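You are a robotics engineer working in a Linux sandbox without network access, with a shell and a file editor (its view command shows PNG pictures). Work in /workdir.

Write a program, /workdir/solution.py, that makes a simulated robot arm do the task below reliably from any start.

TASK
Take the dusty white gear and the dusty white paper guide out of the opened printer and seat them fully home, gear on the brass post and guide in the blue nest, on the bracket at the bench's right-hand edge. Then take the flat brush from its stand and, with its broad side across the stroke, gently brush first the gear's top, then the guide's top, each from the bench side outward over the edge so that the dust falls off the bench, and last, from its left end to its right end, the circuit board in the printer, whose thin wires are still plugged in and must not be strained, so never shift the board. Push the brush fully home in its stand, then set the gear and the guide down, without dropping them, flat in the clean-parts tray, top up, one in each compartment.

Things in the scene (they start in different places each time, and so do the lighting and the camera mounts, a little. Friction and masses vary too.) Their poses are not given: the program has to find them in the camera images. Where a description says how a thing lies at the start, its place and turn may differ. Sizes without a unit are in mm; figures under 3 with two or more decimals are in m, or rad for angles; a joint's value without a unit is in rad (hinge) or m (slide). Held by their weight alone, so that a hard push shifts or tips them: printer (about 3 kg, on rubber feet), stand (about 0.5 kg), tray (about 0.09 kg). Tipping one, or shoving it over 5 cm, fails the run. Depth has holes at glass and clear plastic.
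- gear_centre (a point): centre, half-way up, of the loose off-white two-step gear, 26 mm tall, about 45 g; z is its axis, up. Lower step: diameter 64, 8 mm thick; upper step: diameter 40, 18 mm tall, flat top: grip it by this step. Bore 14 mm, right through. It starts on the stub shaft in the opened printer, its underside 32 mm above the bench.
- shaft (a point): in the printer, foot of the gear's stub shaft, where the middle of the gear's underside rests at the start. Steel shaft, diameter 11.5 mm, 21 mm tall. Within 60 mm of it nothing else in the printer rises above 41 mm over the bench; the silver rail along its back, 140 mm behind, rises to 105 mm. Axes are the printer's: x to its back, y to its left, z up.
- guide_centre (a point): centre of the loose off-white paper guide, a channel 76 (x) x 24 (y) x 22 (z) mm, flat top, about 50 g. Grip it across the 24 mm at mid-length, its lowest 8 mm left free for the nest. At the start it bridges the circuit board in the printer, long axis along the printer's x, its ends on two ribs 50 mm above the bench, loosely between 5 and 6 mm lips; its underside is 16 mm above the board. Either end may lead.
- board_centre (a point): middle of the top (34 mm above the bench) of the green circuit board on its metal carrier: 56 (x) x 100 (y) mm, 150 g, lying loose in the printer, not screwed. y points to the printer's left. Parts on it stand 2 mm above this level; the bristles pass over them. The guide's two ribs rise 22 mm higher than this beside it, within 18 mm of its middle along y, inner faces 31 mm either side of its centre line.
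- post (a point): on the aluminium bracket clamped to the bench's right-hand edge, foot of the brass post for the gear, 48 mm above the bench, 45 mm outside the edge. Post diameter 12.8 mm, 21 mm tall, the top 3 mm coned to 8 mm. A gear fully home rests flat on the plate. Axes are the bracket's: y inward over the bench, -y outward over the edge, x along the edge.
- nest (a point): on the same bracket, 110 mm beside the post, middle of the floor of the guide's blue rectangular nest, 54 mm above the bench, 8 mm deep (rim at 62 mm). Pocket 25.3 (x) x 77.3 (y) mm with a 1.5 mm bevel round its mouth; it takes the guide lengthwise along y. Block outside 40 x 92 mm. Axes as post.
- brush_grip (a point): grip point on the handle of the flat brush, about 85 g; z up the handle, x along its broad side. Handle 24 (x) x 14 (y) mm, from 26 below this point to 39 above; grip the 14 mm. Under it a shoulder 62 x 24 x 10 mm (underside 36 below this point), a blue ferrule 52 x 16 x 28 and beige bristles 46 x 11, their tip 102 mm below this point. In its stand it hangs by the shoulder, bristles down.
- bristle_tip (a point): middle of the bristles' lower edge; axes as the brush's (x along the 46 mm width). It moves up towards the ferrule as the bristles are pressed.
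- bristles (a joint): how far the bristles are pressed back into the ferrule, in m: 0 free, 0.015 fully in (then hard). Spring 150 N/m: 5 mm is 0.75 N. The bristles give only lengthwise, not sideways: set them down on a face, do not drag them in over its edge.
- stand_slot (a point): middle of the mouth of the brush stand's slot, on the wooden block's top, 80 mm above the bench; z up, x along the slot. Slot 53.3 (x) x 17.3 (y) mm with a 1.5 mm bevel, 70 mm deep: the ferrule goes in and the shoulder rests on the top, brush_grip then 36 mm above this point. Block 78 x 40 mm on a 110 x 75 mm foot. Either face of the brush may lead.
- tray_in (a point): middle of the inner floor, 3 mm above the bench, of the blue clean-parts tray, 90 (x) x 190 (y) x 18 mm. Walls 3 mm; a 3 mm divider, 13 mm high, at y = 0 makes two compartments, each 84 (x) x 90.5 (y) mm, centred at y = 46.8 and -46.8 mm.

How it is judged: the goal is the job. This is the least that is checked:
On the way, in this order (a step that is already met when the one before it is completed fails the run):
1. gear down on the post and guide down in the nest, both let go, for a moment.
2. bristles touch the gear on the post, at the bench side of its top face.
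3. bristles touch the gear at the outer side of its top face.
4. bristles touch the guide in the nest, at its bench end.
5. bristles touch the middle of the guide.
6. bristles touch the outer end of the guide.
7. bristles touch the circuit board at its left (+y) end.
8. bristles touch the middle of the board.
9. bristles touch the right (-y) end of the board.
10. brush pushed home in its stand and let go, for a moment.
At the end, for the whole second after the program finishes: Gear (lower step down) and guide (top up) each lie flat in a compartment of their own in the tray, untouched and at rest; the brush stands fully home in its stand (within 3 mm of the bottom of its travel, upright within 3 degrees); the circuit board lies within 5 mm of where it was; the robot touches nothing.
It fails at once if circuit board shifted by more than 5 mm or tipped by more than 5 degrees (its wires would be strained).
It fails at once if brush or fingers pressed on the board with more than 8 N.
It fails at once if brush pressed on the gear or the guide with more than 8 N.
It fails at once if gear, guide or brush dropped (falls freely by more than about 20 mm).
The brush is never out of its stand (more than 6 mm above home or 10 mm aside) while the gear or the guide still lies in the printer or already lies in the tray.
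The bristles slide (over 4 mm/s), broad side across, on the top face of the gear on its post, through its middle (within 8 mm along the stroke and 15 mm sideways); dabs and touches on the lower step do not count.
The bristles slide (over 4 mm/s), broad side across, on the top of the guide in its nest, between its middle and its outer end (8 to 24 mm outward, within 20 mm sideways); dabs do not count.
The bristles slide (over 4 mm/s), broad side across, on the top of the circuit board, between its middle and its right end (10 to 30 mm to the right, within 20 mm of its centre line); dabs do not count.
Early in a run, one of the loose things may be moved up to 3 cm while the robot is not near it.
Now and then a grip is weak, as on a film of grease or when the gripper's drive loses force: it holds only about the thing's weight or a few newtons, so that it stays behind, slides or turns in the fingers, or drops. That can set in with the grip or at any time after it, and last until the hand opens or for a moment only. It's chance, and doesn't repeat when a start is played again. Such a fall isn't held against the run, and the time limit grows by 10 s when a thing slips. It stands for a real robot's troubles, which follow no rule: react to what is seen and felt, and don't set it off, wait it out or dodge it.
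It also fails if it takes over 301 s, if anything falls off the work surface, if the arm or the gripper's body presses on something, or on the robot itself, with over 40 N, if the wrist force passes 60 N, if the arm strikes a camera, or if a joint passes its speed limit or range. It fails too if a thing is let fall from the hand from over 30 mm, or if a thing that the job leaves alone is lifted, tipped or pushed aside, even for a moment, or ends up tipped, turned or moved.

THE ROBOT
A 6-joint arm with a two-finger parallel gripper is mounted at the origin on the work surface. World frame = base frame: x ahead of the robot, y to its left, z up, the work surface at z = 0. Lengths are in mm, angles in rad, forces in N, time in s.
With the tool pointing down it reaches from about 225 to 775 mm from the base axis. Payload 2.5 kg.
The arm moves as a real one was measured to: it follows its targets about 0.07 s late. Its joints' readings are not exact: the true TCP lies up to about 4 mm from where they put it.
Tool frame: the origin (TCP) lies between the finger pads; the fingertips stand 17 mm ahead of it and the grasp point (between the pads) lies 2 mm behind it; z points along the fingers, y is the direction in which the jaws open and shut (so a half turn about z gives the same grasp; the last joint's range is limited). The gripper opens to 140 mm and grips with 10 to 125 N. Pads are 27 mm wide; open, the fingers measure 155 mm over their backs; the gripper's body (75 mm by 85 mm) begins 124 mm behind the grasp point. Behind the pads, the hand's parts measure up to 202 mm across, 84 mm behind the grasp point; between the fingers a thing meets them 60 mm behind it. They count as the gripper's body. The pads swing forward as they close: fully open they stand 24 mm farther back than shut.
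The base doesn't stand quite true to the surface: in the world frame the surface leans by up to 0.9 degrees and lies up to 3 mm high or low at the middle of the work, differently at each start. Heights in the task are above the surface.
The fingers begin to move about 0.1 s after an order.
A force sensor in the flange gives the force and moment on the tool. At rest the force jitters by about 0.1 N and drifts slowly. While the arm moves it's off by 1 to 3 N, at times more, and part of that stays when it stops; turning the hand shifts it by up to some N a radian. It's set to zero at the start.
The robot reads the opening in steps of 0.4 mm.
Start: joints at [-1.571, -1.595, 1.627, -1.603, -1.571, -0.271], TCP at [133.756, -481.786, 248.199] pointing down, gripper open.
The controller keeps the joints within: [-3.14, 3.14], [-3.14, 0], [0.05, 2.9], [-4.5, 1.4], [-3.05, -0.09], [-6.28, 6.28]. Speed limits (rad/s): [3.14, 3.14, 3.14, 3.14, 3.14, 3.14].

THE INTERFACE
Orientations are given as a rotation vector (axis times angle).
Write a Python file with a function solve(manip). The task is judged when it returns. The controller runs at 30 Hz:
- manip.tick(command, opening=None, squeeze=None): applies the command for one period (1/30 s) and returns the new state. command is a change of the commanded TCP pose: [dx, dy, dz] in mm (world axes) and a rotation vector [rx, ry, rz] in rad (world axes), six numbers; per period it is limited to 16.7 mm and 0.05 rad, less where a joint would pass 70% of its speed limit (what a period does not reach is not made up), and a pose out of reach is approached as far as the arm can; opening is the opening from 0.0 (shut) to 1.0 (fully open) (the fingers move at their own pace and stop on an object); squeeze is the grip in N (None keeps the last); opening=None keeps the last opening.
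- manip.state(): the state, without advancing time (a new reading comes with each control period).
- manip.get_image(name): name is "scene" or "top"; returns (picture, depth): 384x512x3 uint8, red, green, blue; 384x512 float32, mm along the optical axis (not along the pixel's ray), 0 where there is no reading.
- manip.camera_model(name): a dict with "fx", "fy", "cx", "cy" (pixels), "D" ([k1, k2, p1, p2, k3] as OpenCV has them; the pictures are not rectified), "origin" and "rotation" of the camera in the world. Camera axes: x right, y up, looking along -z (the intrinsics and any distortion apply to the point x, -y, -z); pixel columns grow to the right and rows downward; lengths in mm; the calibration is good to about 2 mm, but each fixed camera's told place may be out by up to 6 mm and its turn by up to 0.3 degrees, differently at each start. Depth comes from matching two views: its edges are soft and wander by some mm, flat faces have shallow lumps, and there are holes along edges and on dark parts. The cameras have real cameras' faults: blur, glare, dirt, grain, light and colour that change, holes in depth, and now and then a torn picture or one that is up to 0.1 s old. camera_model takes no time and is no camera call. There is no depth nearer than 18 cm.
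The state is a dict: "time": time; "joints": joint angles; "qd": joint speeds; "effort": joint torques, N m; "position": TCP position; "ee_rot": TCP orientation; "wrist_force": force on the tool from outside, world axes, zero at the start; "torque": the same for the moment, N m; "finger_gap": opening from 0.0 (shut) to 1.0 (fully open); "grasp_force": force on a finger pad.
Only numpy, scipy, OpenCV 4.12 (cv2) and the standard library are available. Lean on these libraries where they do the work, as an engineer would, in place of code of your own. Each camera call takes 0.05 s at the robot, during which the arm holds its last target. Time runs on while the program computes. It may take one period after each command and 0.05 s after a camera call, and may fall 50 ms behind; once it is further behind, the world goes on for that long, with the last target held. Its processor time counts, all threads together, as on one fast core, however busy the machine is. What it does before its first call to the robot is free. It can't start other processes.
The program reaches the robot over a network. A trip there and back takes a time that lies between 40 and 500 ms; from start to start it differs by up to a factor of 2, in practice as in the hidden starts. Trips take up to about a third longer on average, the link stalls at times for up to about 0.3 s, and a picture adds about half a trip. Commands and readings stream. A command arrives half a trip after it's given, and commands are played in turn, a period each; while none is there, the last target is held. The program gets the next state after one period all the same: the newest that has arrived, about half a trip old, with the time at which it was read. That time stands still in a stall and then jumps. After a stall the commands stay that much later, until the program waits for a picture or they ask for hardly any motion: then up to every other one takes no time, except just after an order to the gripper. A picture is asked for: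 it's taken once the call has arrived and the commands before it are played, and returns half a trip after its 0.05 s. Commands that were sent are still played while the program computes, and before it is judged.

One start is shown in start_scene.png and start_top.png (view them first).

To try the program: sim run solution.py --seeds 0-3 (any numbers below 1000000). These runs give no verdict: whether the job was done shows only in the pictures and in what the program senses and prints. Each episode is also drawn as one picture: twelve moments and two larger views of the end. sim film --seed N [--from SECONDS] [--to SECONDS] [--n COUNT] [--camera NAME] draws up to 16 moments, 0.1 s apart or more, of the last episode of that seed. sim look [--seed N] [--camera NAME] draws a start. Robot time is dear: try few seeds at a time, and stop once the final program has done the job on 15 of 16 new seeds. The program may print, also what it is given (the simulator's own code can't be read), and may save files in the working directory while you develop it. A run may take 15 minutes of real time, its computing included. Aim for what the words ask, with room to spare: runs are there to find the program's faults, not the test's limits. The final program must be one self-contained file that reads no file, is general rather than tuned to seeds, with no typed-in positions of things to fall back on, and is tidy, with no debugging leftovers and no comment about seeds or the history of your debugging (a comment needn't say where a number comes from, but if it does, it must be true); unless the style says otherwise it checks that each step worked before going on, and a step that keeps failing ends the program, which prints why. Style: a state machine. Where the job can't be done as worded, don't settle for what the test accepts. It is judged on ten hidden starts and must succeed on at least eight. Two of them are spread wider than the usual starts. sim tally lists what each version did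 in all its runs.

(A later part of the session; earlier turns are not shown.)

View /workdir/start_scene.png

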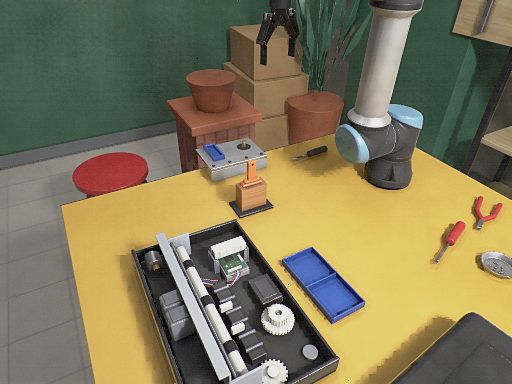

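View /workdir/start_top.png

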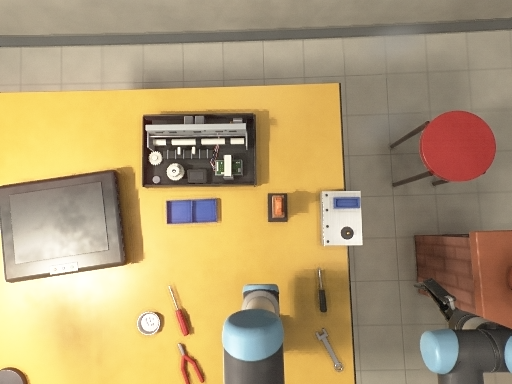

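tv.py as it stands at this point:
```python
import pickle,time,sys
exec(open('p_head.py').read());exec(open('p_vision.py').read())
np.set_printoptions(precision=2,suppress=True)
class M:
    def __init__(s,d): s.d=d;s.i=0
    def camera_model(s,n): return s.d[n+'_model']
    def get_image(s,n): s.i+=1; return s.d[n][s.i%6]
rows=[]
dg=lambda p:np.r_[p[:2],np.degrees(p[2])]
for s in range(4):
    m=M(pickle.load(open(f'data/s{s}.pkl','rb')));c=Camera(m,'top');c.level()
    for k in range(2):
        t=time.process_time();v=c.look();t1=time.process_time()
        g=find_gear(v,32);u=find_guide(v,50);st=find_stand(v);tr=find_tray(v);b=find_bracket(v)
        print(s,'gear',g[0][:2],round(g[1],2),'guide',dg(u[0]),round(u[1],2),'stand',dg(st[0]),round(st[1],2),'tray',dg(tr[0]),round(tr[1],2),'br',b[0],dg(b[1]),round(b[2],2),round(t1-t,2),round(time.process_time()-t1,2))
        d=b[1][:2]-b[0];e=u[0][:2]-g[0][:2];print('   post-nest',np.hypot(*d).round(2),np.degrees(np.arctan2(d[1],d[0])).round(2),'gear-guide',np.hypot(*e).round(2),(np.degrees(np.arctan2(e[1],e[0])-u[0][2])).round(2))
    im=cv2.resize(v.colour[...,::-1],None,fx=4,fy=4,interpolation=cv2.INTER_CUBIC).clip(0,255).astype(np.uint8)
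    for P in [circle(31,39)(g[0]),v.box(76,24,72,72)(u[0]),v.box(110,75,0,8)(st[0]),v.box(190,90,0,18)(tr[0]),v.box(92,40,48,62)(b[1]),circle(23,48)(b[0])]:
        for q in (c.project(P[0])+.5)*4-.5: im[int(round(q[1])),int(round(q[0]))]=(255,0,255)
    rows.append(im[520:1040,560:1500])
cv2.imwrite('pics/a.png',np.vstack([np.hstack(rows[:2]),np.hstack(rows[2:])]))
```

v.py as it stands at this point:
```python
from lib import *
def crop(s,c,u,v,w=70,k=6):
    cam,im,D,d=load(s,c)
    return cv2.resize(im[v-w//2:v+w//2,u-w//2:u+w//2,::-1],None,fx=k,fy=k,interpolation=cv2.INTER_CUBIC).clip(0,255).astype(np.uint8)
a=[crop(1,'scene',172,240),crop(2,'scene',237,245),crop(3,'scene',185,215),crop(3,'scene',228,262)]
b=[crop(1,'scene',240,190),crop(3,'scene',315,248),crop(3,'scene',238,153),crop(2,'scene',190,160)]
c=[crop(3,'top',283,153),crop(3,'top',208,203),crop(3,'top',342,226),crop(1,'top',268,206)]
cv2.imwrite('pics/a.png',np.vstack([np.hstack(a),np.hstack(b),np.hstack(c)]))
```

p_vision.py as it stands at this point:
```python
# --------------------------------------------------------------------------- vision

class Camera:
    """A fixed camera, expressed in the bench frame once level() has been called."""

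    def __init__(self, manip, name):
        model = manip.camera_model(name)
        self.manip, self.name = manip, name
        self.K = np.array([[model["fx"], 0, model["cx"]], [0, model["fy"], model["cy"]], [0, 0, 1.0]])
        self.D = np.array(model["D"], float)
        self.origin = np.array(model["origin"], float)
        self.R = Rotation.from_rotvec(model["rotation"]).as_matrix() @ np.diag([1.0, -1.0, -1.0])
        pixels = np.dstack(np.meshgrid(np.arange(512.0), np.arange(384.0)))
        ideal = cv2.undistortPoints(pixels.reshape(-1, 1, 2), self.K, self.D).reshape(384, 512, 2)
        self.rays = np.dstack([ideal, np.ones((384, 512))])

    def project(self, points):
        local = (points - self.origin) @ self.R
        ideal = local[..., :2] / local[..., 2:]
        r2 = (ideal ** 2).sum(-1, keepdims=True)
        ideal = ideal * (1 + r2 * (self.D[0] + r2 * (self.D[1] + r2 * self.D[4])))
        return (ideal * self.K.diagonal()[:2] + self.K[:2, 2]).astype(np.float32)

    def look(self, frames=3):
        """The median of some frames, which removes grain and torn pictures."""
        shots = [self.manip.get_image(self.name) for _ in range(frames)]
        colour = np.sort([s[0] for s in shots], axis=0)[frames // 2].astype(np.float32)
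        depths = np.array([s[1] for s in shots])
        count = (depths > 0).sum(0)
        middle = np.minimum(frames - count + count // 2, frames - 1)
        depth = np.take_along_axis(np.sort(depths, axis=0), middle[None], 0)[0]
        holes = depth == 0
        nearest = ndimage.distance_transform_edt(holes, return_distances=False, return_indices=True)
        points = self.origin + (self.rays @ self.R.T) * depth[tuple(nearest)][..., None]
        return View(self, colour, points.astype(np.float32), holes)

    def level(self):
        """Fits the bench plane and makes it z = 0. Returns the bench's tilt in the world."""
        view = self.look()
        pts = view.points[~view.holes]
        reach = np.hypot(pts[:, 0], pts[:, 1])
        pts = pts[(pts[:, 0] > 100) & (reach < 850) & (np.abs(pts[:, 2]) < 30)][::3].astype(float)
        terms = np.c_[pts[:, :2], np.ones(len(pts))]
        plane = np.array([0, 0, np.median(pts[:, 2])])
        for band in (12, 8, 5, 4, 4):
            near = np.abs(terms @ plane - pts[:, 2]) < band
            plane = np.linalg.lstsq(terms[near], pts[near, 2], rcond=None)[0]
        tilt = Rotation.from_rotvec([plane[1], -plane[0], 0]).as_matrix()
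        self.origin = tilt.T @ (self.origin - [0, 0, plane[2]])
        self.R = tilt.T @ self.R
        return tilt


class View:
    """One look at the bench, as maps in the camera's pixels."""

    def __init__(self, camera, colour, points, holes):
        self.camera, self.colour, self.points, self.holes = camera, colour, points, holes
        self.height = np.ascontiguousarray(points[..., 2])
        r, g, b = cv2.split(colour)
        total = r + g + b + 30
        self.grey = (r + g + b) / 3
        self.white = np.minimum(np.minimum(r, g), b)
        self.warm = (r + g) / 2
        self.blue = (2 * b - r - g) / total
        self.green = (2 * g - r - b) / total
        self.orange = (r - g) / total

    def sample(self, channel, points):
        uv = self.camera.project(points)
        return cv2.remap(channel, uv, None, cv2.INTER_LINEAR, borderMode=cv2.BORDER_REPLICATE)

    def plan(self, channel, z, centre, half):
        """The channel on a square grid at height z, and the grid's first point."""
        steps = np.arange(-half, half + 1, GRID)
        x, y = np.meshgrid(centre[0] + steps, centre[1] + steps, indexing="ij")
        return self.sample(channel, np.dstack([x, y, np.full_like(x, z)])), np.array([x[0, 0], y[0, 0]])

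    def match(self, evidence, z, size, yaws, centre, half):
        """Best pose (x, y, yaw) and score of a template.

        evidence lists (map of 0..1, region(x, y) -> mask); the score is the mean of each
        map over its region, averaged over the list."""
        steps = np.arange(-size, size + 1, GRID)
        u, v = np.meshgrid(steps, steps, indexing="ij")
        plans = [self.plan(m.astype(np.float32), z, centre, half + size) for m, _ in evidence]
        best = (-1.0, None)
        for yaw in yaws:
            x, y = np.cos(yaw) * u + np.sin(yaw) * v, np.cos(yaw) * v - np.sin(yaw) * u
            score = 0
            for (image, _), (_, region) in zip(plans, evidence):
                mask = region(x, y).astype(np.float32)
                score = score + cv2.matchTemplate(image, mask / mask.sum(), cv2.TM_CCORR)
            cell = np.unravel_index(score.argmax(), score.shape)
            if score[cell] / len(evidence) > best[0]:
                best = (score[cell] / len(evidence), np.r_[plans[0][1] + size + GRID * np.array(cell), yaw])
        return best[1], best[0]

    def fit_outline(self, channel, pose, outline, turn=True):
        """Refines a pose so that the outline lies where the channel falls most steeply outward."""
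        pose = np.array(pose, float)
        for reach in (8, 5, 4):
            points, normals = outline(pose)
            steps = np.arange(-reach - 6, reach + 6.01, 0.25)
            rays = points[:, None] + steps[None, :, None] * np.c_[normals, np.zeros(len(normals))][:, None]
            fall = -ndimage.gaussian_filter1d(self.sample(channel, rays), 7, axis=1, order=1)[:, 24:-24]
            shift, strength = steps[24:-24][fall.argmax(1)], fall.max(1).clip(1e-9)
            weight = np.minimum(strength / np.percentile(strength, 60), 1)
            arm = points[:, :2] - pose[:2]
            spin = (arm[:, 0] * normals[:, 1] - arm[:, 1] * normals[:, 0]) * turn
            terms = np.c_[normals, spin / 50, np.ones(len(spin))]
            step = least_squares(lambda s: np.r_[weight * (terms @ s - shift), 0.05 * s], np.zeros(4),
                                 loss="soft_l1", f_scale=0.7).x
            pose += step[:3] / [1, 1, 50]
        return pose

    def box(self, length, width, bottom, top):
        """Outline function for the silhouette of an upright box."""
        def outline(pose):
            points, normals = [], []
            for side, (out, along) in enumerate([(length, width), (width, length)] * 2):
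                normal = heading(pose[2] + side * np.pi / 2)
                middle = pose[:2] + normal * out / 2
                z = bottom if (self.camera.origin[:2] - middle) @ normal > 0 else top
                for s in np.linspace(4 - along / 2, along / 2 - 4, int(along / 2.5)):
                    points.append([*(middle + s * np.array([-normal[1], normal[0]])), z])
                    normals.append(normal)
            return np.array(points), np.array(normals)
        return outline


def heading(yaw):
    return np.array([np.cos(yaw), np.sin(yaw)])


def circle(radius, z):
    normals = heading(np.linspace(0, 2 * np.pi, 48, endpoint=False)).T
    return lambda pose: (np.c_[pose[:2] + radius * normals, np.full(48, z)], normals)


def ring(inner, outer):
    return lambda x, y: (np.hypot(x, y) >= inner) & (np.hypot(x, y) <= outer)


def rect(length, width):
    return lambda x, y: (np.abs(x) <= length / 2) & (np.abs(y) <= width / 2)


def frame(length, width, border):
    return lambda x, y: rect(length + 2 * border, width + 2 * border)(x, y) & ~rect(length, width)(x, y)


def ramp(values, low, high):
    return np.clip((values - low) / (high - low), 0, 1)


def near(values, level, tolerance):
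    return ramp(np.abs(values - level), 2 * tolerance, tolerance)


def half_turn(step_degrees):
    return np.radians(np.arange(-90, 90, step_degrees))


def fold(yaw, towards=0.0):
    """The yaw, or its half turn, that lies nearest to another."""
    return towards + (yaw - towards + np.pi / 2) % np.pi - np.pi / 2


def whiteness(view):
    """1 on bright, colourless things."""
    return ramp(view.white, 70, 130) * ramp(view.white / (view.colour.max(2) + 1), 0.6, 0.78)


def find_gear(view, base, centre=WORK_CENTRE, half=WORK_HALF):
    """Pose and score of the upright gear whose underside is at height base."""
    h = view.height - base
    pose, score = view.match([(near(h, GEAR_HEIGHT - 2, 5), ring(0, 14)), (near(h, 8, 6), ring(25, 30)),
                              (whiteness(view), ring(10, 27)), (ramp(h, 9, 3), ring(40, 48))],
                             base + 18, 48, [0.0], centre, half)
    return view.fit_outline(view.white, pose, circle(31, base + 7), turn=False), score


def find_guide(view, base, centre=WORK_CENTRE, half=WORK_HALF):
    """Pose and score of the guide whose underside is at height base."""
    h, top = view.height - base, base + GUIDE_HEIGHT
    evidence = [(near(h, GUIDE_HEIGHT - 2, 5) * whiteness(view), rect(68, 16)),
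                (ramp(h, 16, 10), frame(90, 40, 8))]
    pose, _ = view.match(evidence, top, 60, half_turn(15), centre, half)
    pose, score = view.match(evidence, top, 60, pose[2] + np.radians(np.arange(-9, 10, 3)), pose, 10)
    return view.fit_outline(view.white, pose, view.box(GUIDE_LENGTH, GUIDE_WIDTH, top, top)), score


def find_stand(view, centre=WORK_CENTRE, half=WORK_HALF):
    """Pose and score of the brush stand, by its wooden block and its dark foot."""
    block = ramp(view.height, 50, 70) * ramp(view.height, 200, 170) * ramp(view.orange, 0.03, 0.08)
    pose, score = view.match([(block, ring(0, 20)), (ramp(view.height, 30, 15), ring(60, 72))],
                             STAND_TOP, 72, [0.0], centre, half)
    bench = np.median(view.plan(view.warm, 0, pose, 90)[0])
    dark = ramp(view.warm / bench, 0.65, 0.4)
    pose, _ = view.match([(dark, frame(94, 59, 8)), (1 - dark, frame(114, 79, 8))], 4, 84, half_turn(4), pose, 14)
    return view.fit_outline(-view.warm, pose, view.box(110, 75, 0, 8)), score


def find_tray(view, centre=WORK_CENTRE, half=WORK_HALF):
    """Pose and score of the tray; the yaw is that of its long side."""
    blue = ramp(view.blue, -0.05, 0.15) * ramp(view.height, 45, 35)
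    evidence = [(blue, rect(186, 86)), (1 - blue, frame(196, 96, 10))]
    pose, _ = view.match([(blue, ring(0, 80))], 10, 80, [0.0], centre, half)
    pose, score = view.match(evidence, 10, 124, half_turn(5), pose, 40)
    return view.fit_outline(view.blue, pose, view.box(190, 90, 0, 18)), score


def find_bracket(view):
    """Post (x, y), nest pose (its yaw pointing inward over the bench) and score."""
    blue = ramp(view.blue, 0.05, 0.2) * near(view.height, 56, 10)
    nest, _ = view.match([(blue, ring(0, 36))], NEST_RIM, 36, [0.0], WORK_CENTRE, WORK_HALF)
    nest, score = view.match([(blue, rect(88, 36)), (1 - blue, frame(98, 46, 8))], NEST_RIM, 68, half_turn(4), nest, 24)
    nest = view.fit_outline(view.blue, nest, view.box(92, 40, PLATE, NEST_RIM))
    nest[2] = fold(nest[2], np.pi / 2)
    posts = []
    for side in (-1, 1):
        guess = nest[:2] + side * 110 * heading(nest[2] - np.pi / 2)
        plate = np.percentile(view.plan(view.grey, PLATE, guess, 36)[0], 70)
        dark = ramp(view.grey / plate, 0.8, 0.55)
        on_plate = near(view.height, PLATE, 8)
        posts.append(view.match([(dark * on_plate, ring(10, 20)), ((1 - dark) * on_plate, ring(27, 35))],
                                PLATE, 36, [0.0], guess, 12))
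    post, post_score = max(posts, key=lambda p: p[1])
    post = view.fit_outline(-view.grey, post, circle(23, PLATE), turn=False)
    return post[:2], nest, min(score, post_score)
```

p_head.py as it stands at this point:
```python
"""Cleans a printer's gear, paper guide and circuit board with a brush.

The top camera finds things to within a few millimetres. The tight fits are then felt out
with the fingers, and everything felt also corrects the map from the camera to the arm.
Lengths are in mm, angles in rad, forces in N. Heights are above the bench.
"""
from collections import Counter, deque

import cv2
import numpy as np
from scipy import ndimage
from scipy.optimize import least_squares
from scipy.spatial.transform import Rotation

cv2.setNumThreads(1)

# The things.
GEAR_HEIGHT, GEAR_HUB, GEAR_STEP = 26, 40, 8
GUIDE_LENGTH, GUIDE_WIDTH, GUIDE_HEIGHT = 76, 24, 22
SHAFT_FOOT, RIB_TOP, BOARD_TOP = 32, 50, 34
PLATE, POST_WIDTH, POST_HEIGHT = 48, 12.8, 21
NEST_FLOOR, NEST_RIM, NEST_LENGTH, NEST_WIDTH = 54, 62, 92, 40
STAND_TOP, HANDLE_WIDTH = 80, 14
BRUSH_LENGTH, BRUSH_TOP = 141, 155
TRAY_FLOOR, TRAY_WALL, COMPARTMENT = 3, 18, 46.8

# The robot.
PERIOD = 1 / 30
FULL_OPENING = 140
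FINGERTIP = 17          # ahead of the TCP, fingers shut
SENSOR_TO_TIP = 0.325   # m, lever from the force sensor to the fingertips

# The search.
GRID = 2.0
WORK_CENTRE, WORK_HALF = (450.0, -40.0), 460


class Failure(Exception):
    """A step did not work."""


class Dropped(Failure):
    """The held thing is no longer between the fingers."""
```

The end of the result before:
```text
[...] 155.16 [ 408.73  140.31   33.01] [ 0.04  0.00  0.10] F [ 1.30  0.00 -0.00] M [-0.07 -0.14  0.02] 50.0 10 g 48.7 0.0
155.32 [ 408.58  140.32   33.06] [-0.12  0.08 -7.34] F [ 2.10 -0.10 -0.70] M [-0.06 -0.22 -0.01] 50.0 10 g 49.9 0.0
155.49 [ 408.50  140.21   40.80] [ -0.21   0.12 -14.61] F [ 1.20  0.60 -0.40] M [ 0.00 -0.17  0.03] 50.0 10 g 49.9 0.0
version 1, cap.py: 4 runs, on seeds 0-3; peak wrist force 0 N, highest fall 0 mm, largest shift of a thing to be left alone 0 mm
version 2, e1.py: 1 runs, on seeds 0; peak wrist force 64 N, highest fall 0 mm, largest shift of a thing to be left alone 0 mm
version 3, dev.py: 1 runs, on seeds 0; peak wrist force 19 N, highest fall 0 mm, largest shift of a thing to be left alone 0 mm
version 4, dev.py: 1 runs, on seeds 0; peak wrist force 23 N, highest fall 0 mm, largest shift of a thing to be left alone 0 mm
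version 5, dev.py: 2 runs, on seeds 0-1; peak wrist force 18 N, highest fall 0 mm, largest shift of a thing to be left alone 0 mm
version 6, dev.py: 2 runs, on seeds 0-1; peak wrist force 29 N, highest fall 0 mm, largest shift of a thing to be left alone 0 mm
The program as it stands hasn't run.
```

```bash
cd /workdir; cat > v2.py <<'E'
import pickle
exec(open('p_head.py').read());exec(open('p_vision.py').read())
class M:
    def __init__(s,d,fr): s.d=d;s.fr=fr;s.i=0
    def camera_model(s,n): return s.d[n+'_model']
    def get_image(s,n): s.i+=1; return s.fr[s.i%len(s.fr)]
rows=[]
for n in ('368985','366712'):
    d=pickle.load(open(f'data/run_{n}.pkl','rb'));a=[];b=[]
    for tag,pos,yaw,fr in d['snaps']:
        if tag not in('lift','hover'):continue
        c=Camera(M(d,fr),'scene');v=c.look();u,w=c.project(pos-[0,0,40]).astype(int)
        pad=lambda im:cv2.copyMakeBorder(im,50,50,50,50,0)[w+10:w+90,u+20:u+80]
        a.append(cv2.resize(pad(v.colour[...,::-1]).astype(np.uint8),None,fx=5,fy=5,interpolation=cv2.INTER_CUBIC))
        r=np.linalg.norm(v.points-c.origin,axis=2)-np.linalg.norm(pos-[0,0,40]-c.origin)
        q=cv2.applyColorMap(np.clip(r*1.2+128,0,255).astype(np.uint8),cv2.COLORMAP_TURBO);q[v.holes]=0
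        b.append(cv2.resize(pad(q),None,fx=5,fy=5,interpolation=0))
    rows+=[np.hstack(a),np.hstack(b)]
cv2.imwrite('pics/a.png',np.vstack(rows))
E
python3 v2.py
```

View /workdir/pics/a.png

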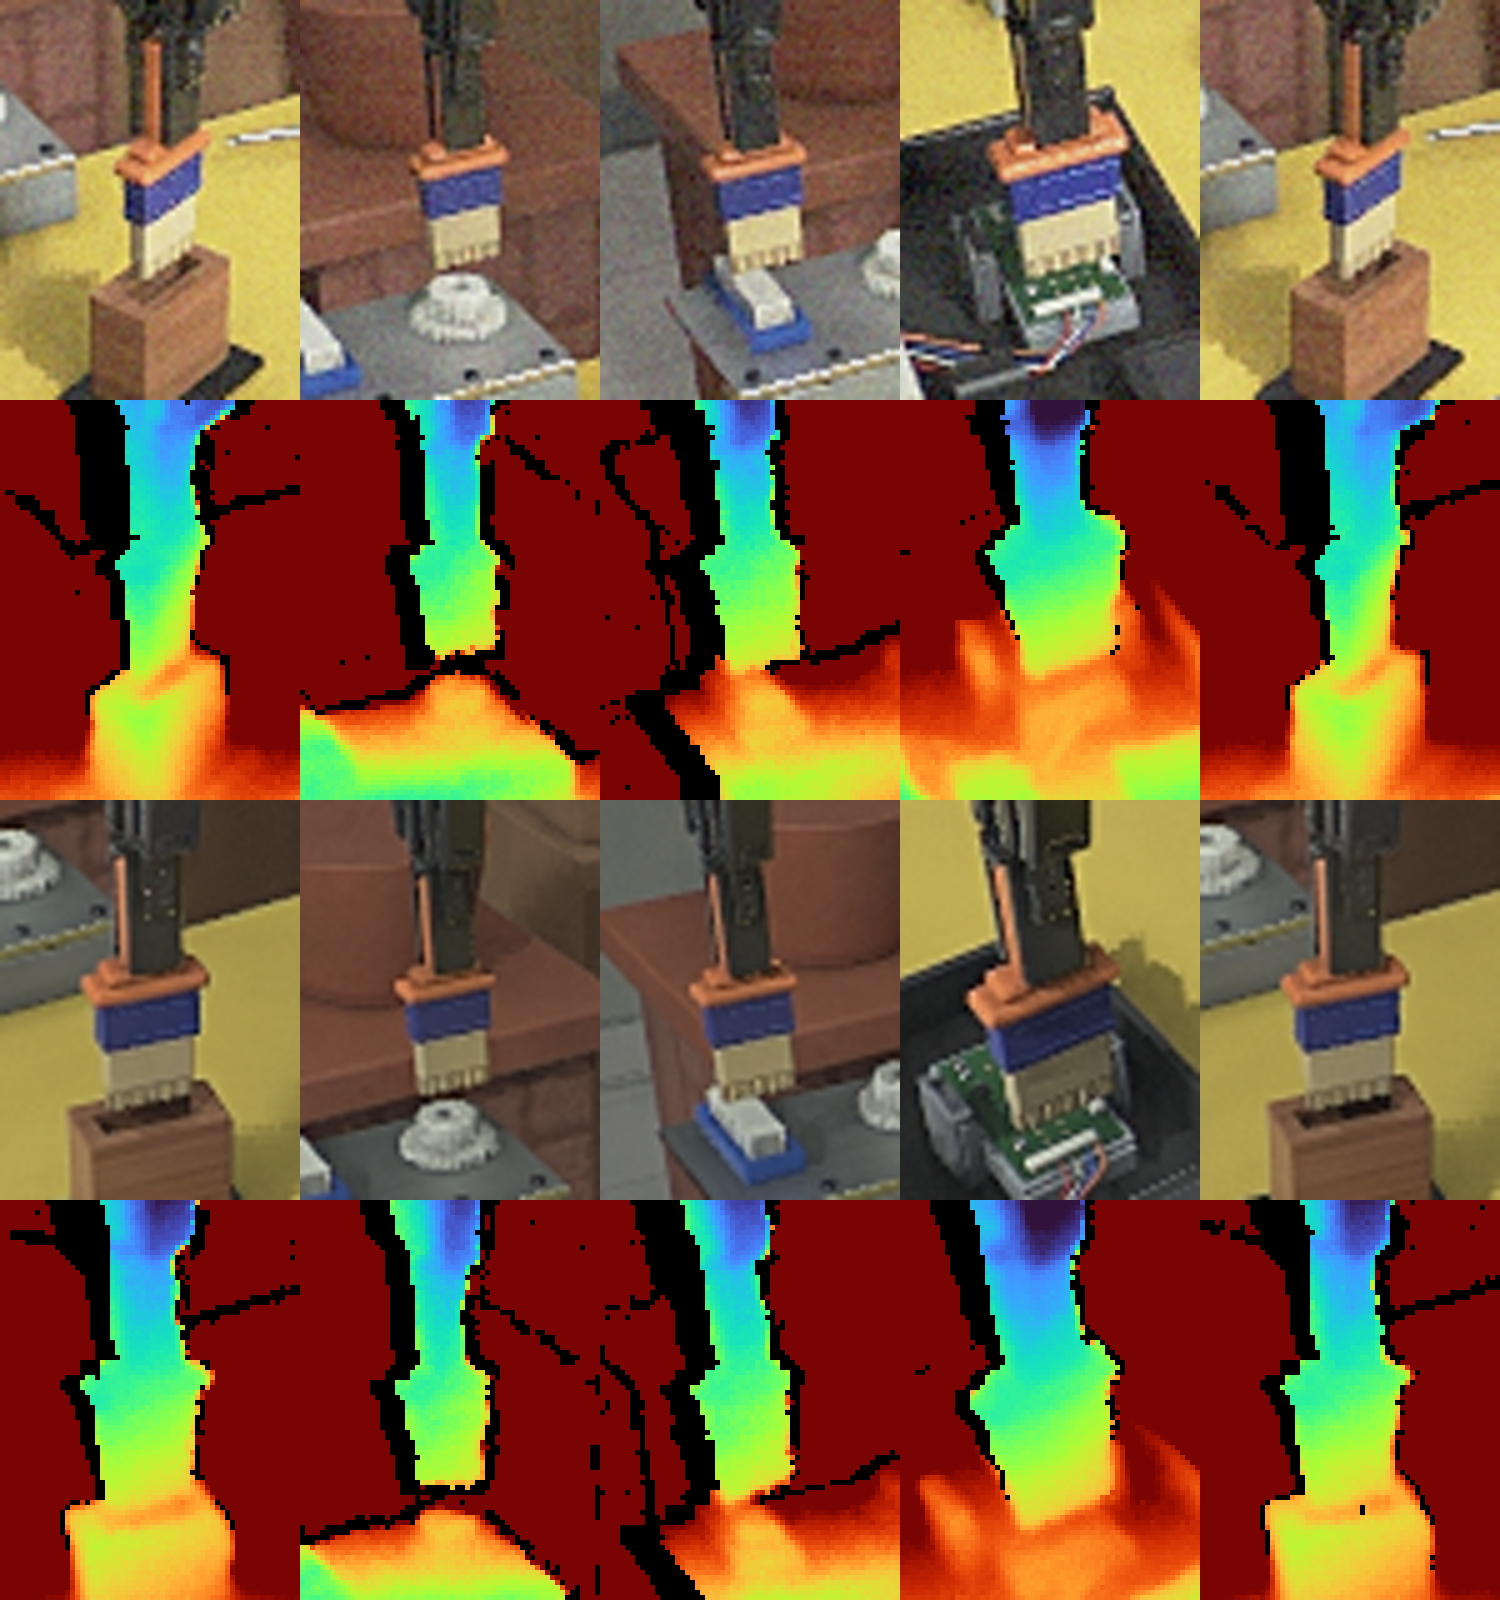

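```bash
cd /workdir; python3 - <<'E'
s=open('p_vision.py').read()
s=s.replace('''        tilt = Rotation.from_rotvec([plane[1], -plane[0], 0]).as_matrix()
        self.origin = tilt.T @ (self.origin - [0, 0, plane[2]])
        self.R = tilt.T @ self.R
        return tilt
''','''        tilt = Rotation.from_rotvec([plane[1], -plane[0], 0]).as_matrix()
        self.reframe(tilt, plane[2])
        return tilt

    def reframe(self, tilt, z=0.0):
        self.origin = tilt.T @ (self.origin - [0, 0, z])
        self.R = tilt.T @ self.R

    def aim(self, point, pixel):
        """Turns the model slightly so that a known point appears at the pixel where it was seen."""
        seen = self.R @ np.r_[cv2.undistortPoints(np.float64([[pixel]]), self.K, self.D).ravel(), 1]
        self.R = Rotation.align_vectors([point - self.origin], [seen])[0].as_matrix() @ self.R
''')
s=s.replace('''    def box(self, length''','''    def blue_block(self, centre, size, yaw, reach):
        """Pixel and match (0..1) of a blue block that is expected within reach pixels of centre."""
        corners = np.array(list(product((-0.5, 0.5), repeat=3))) * size
        middle = self.camera.project(centre)
        hull = cv2.convexHull(self.camera.project(centre + Rotation.from_euler("z", yaw).apply(corners)) - middle)
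        zoom, half = 4, int(np.abs(hull).max()) + 3
        template = np.zeros((2 * half * zoom + 1,) * 2, np.uint8)
        cv2.fillConvexPoly(template, np.round((hull + half) * zoom).astype(np.int32), 1)
        steps = np.arange(-(half + reach) * zoom, (half + reach) * zoom + 1) / zoom
        pixels = (middle + np.dstack(np.meshgrid(steps, steps))).astype(np.float32)
        patch = cv2.remap(self.blue.clip(0, 0.3), pixels, None, cv2.INTER_LINEAR)
        score = cv2.matchTemplate(patch, template.astype(np.float32), cv2.TM_CCOEFF)
        cell = np.unravel_index(score.argmax(), score.shape)
        found = patch[cell[0]:, cell[1]:][:len(template), :len(template)]
        return middle + np.array(cell[::-1]) / zoom - reach, float(ramp(found, 0, 0.15)[template > 0].mean())

    def box(self, length''')
s+='''
def find_board(view, guess):
    """Pose and score of the circuit board, which lies under where the guide was."""
    level = near(view.height, BOARD_TOP, 7)
    evidence = [(ramp(view.green, 0.04, 0.12) * level, rect(50, 90)), (ramp(view.green, 0.1, 0.03), frame(58, 102, 8))]
    pose, score = view.match(evidence, BOARD_TOP, 68, [guess[2]], guess, 40)
    return view.fit_outline(view.grey, pose, view.box(56, 100, BOARD_TOP, BOARD_TOP)), score


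'''
open('p_vision.py','w').write(s)
s=open('p_head.py').read()
s=s.replace("from collections import Counter, deque\n","from collections import Counter, deque\nfrom itertools import product\n")
open('p_head.py','w').write(s)
E
cat > v2.py <<'E'
import pickle
exec(open('p_head.py').read());exec(open('p_vision.py').read())
np.set_printoptions(precision=2,suppress=True)
class M:
    def __init__(s,d,fr): s.d=d;s.fr=fr;s.i=0
    def camera_model(s,n): return s.d[n+'_model']
    def get_image(s,n): s.i+=1; return s.fr[s.i%len(s.fr)]
ims=[]
for n,N,byaw,guide in (('368985',[532.39,-347.24,55.5+1],-.72,[648.17,-7.67,-.108]),('366712',[516.61,-377.48,60.37+1],-1.8,[696.65,14.3,.081])):
    d=pickle.load(open(f'data/run_{n}.pkl','rb'))
    top=Camera(M(d,[i[2] for i in d['imgs'][:3]]),'top');T=top.level()
    top.manip=M(d,[i[2] for i in d['imgs'] if 76<i[0]<84]);v=top.look();b,sc=find_board(v,np.array(guide));print('board',b,sc,b-guide,np.degrees(b[2]-guide[2]))
    p,_=v.plan(v.colour,34,b,80);ims.append(cv2.resize(p[::-1,::-1,::-1],None,fx=6,fy=6,interpolation=cv2.INTER_CUBIC))
    c=Camera(M(d,None),'scene');c.reframe(T)
    for tag,pos,yaw,fr in d['snaps']:
        c.manip=M(d,fr);v=c.look()
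        if tag in('end','board'):
            px,sc=v.blue_block(np.array(N),[40,92,14],np.radians(byaw),8);print(tag,px-c.project(np.array(N)),sc)
            if tag=='end': c.aim(np.array(N),px);print(c.project(np.array(N))-px)
    for tag,pos,yaw,fr in d['snaps']:
        if tag not in('lift','hover'):continue
        c.manip=M(d,fr);v=c.look()
        ctr=pos-[0,0,83-38-14]
        px,sc=v.blue_block(ctr,[52,16,28],yaw,14)
        J=np.array([c.project(ctr+np.r_[heading(yaw),0]),c.project(ctr-[0,0,1])]).T-c.project(ctr)[:,None]
        print(tag,pos,np.linalg.solve(J,px-c.project(ctr)),sc)
cv2.imwrite('pics/a.png',np.hstack(ims).clip(0,255).astype(np.uint8))
E
python3 v2.py
```

View /workdir/pics/a.png

```text
board [648.98  -9.79  -0.11] 0.8549582 [ 0.81 -2.12  0.  ] 0.024439215872567633
board [5.  3.5] 0.6181159615516663
end [ 1.5 -1.5] 0.9826840162277222
[0. 0.]
lift [426.78 -70.22 172.91] [-1.2   4.55] 0.5551239848136902
hover [ 422.38 -331.78  183.43] [0.15 2.57] 0.6847125887870789
hover [ 532.72 -316.11  185.43] [0.36 3.27] 0.6996925473213196
hover [647.52  31.52 143.25] [-2.47  6.17] 0.6447319388389587
hover [426.72 -70.21 170.15] [-0.02  0.8 ] 0.5547329783439636
board [695.92  14.72   0.08] 0.8534843 [-0.73  0.42 -0.  ] -0.112760843452224
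board [-0.5   3.25] 0.62109375
end [-0.5   1.75] 0.9995849132537842
[0. 0.]
lift [486.31 -45.73 176.67] [0.13 5.12] 0.6696345806121826
hover [ 406.85 -359.84  188.58] [1.83 1.3 ] 0.7090120315551758
hover [ 517.61 -346.33  190.5 ] [1.16 2.99] 0.706416130065918
hover [695.81  45.72 146.89] [0.36 2.63] 0.6099891662597656
hover [486.3  -45.69 173.84] [0.14 5.87] 0.6580968499183655
```

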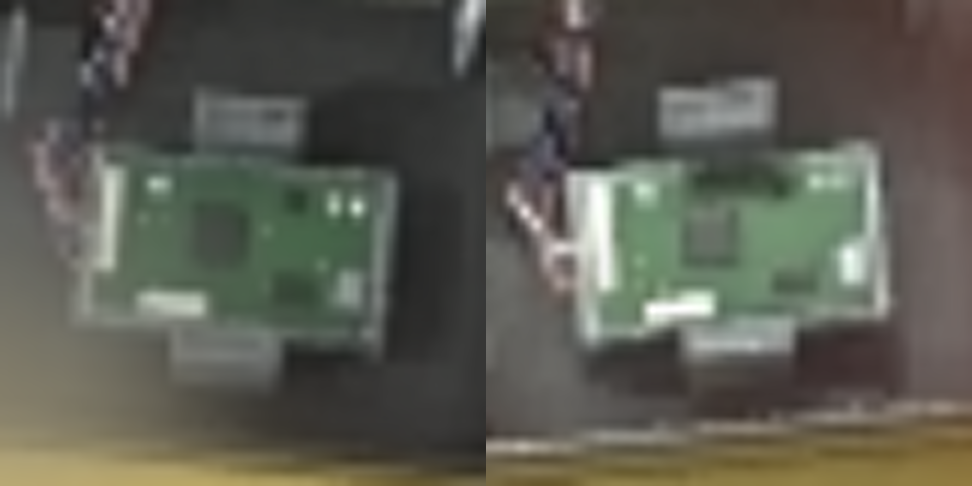

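```bash
cd /workdir; python3 - <<'E'
s=open('p_vision.py').read()
a=s.index("    def blue_block");b=s.index("        steps = np.arange(-(half + reach)")
s=s[:a]+'''    def blue_block(self, centre, size, yaw, reach, lid=None):
        """Pixel and match (0..1) of a blue block that is expected within reach pixels of centre.

        lid is the size of a block that lies on it and hides some of it."""
        def silhouette(at, extent):
            corners = Rotation.from_euler("z", yaw).apply(np.array(list(product((-0.5, 0.5), repeat=3))) * extent)
            return cv2.convexHull(self.camera.project(at + corners) - middle)

        middle = self.camera.project(centre)
        hulls = [silhouette(centre, size)]
        if lid is not None:
            hulls.append(silhouette(centre + [0, 0, (size[2] + lid[2]) / 2], lid))
        zoom, half = 4, int(np.abs(hulls[0]).max()) + 3
        template = np.zeros((2 * half * zoom + 1,) * 2, np.uint8)
        for hull, value in zip(hulls, (1, 0)):
            cv2.fillConvexPoly(template, np.round((hull + half) * zoom).astype(np.int32), value)
'''+s[b:]
open('p_vision.py','w').write(s)
E
sed -i 's/yaw,14)/yaw,14,[62,24,10])/' v2.py; python3 v2.py
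```

```text
board [648.98  -9.79  -0.11] 0.8549582 [ 0.81 -2.12  0.  ] 0.024439215872567633
board [5.  3.5] 0.6181159615516663
end [ 1.5 -1.5] 0.9826840162277222
[0. 0.]
lift [426.78 -70.22 172.91] [ 0.08 -4.01] 0.890658438205719
hover [ 422.38 -331.78  183.43] [ 0.76 -1.91] 0.9208737015724182
hover [ 532.72 -316.11  185.43] [ 0.6  -1.82] 0.9457746148109436
hover [647.52  31.52 143.25] [-1.51 -3.31] 0.9965071678161621
hover [426.72 -70.21 170.15] [ 1.19 -3.76] 0.8904954195022583
board [695.92  14.72   0.08] 0.8534843 [-0.73  0.42 -0.  ] -0.112760843452224
board [-0.5   3.25] 0.62109375
end [-0.5   1.75] 0.9995849132537842
[0. 0.]
lift [486.31 -45.73 176.67] [-0.04 -1.46] 0.9649555087089539
hover [ 406.85 -359.84  188.58] [ 1.59 -2.03] 0.940288245677948
hover [ 517.61 -346.33  190.5 ] [ 1.35 -1.94] 0.9379174113273621
hover [695.81  45.72 146.89] [ 0.46 -0.94] 0.9876136779785156
hover [486.3  -45.69 173.84] [-0.04 -1.47] 0.9516546130180359
```

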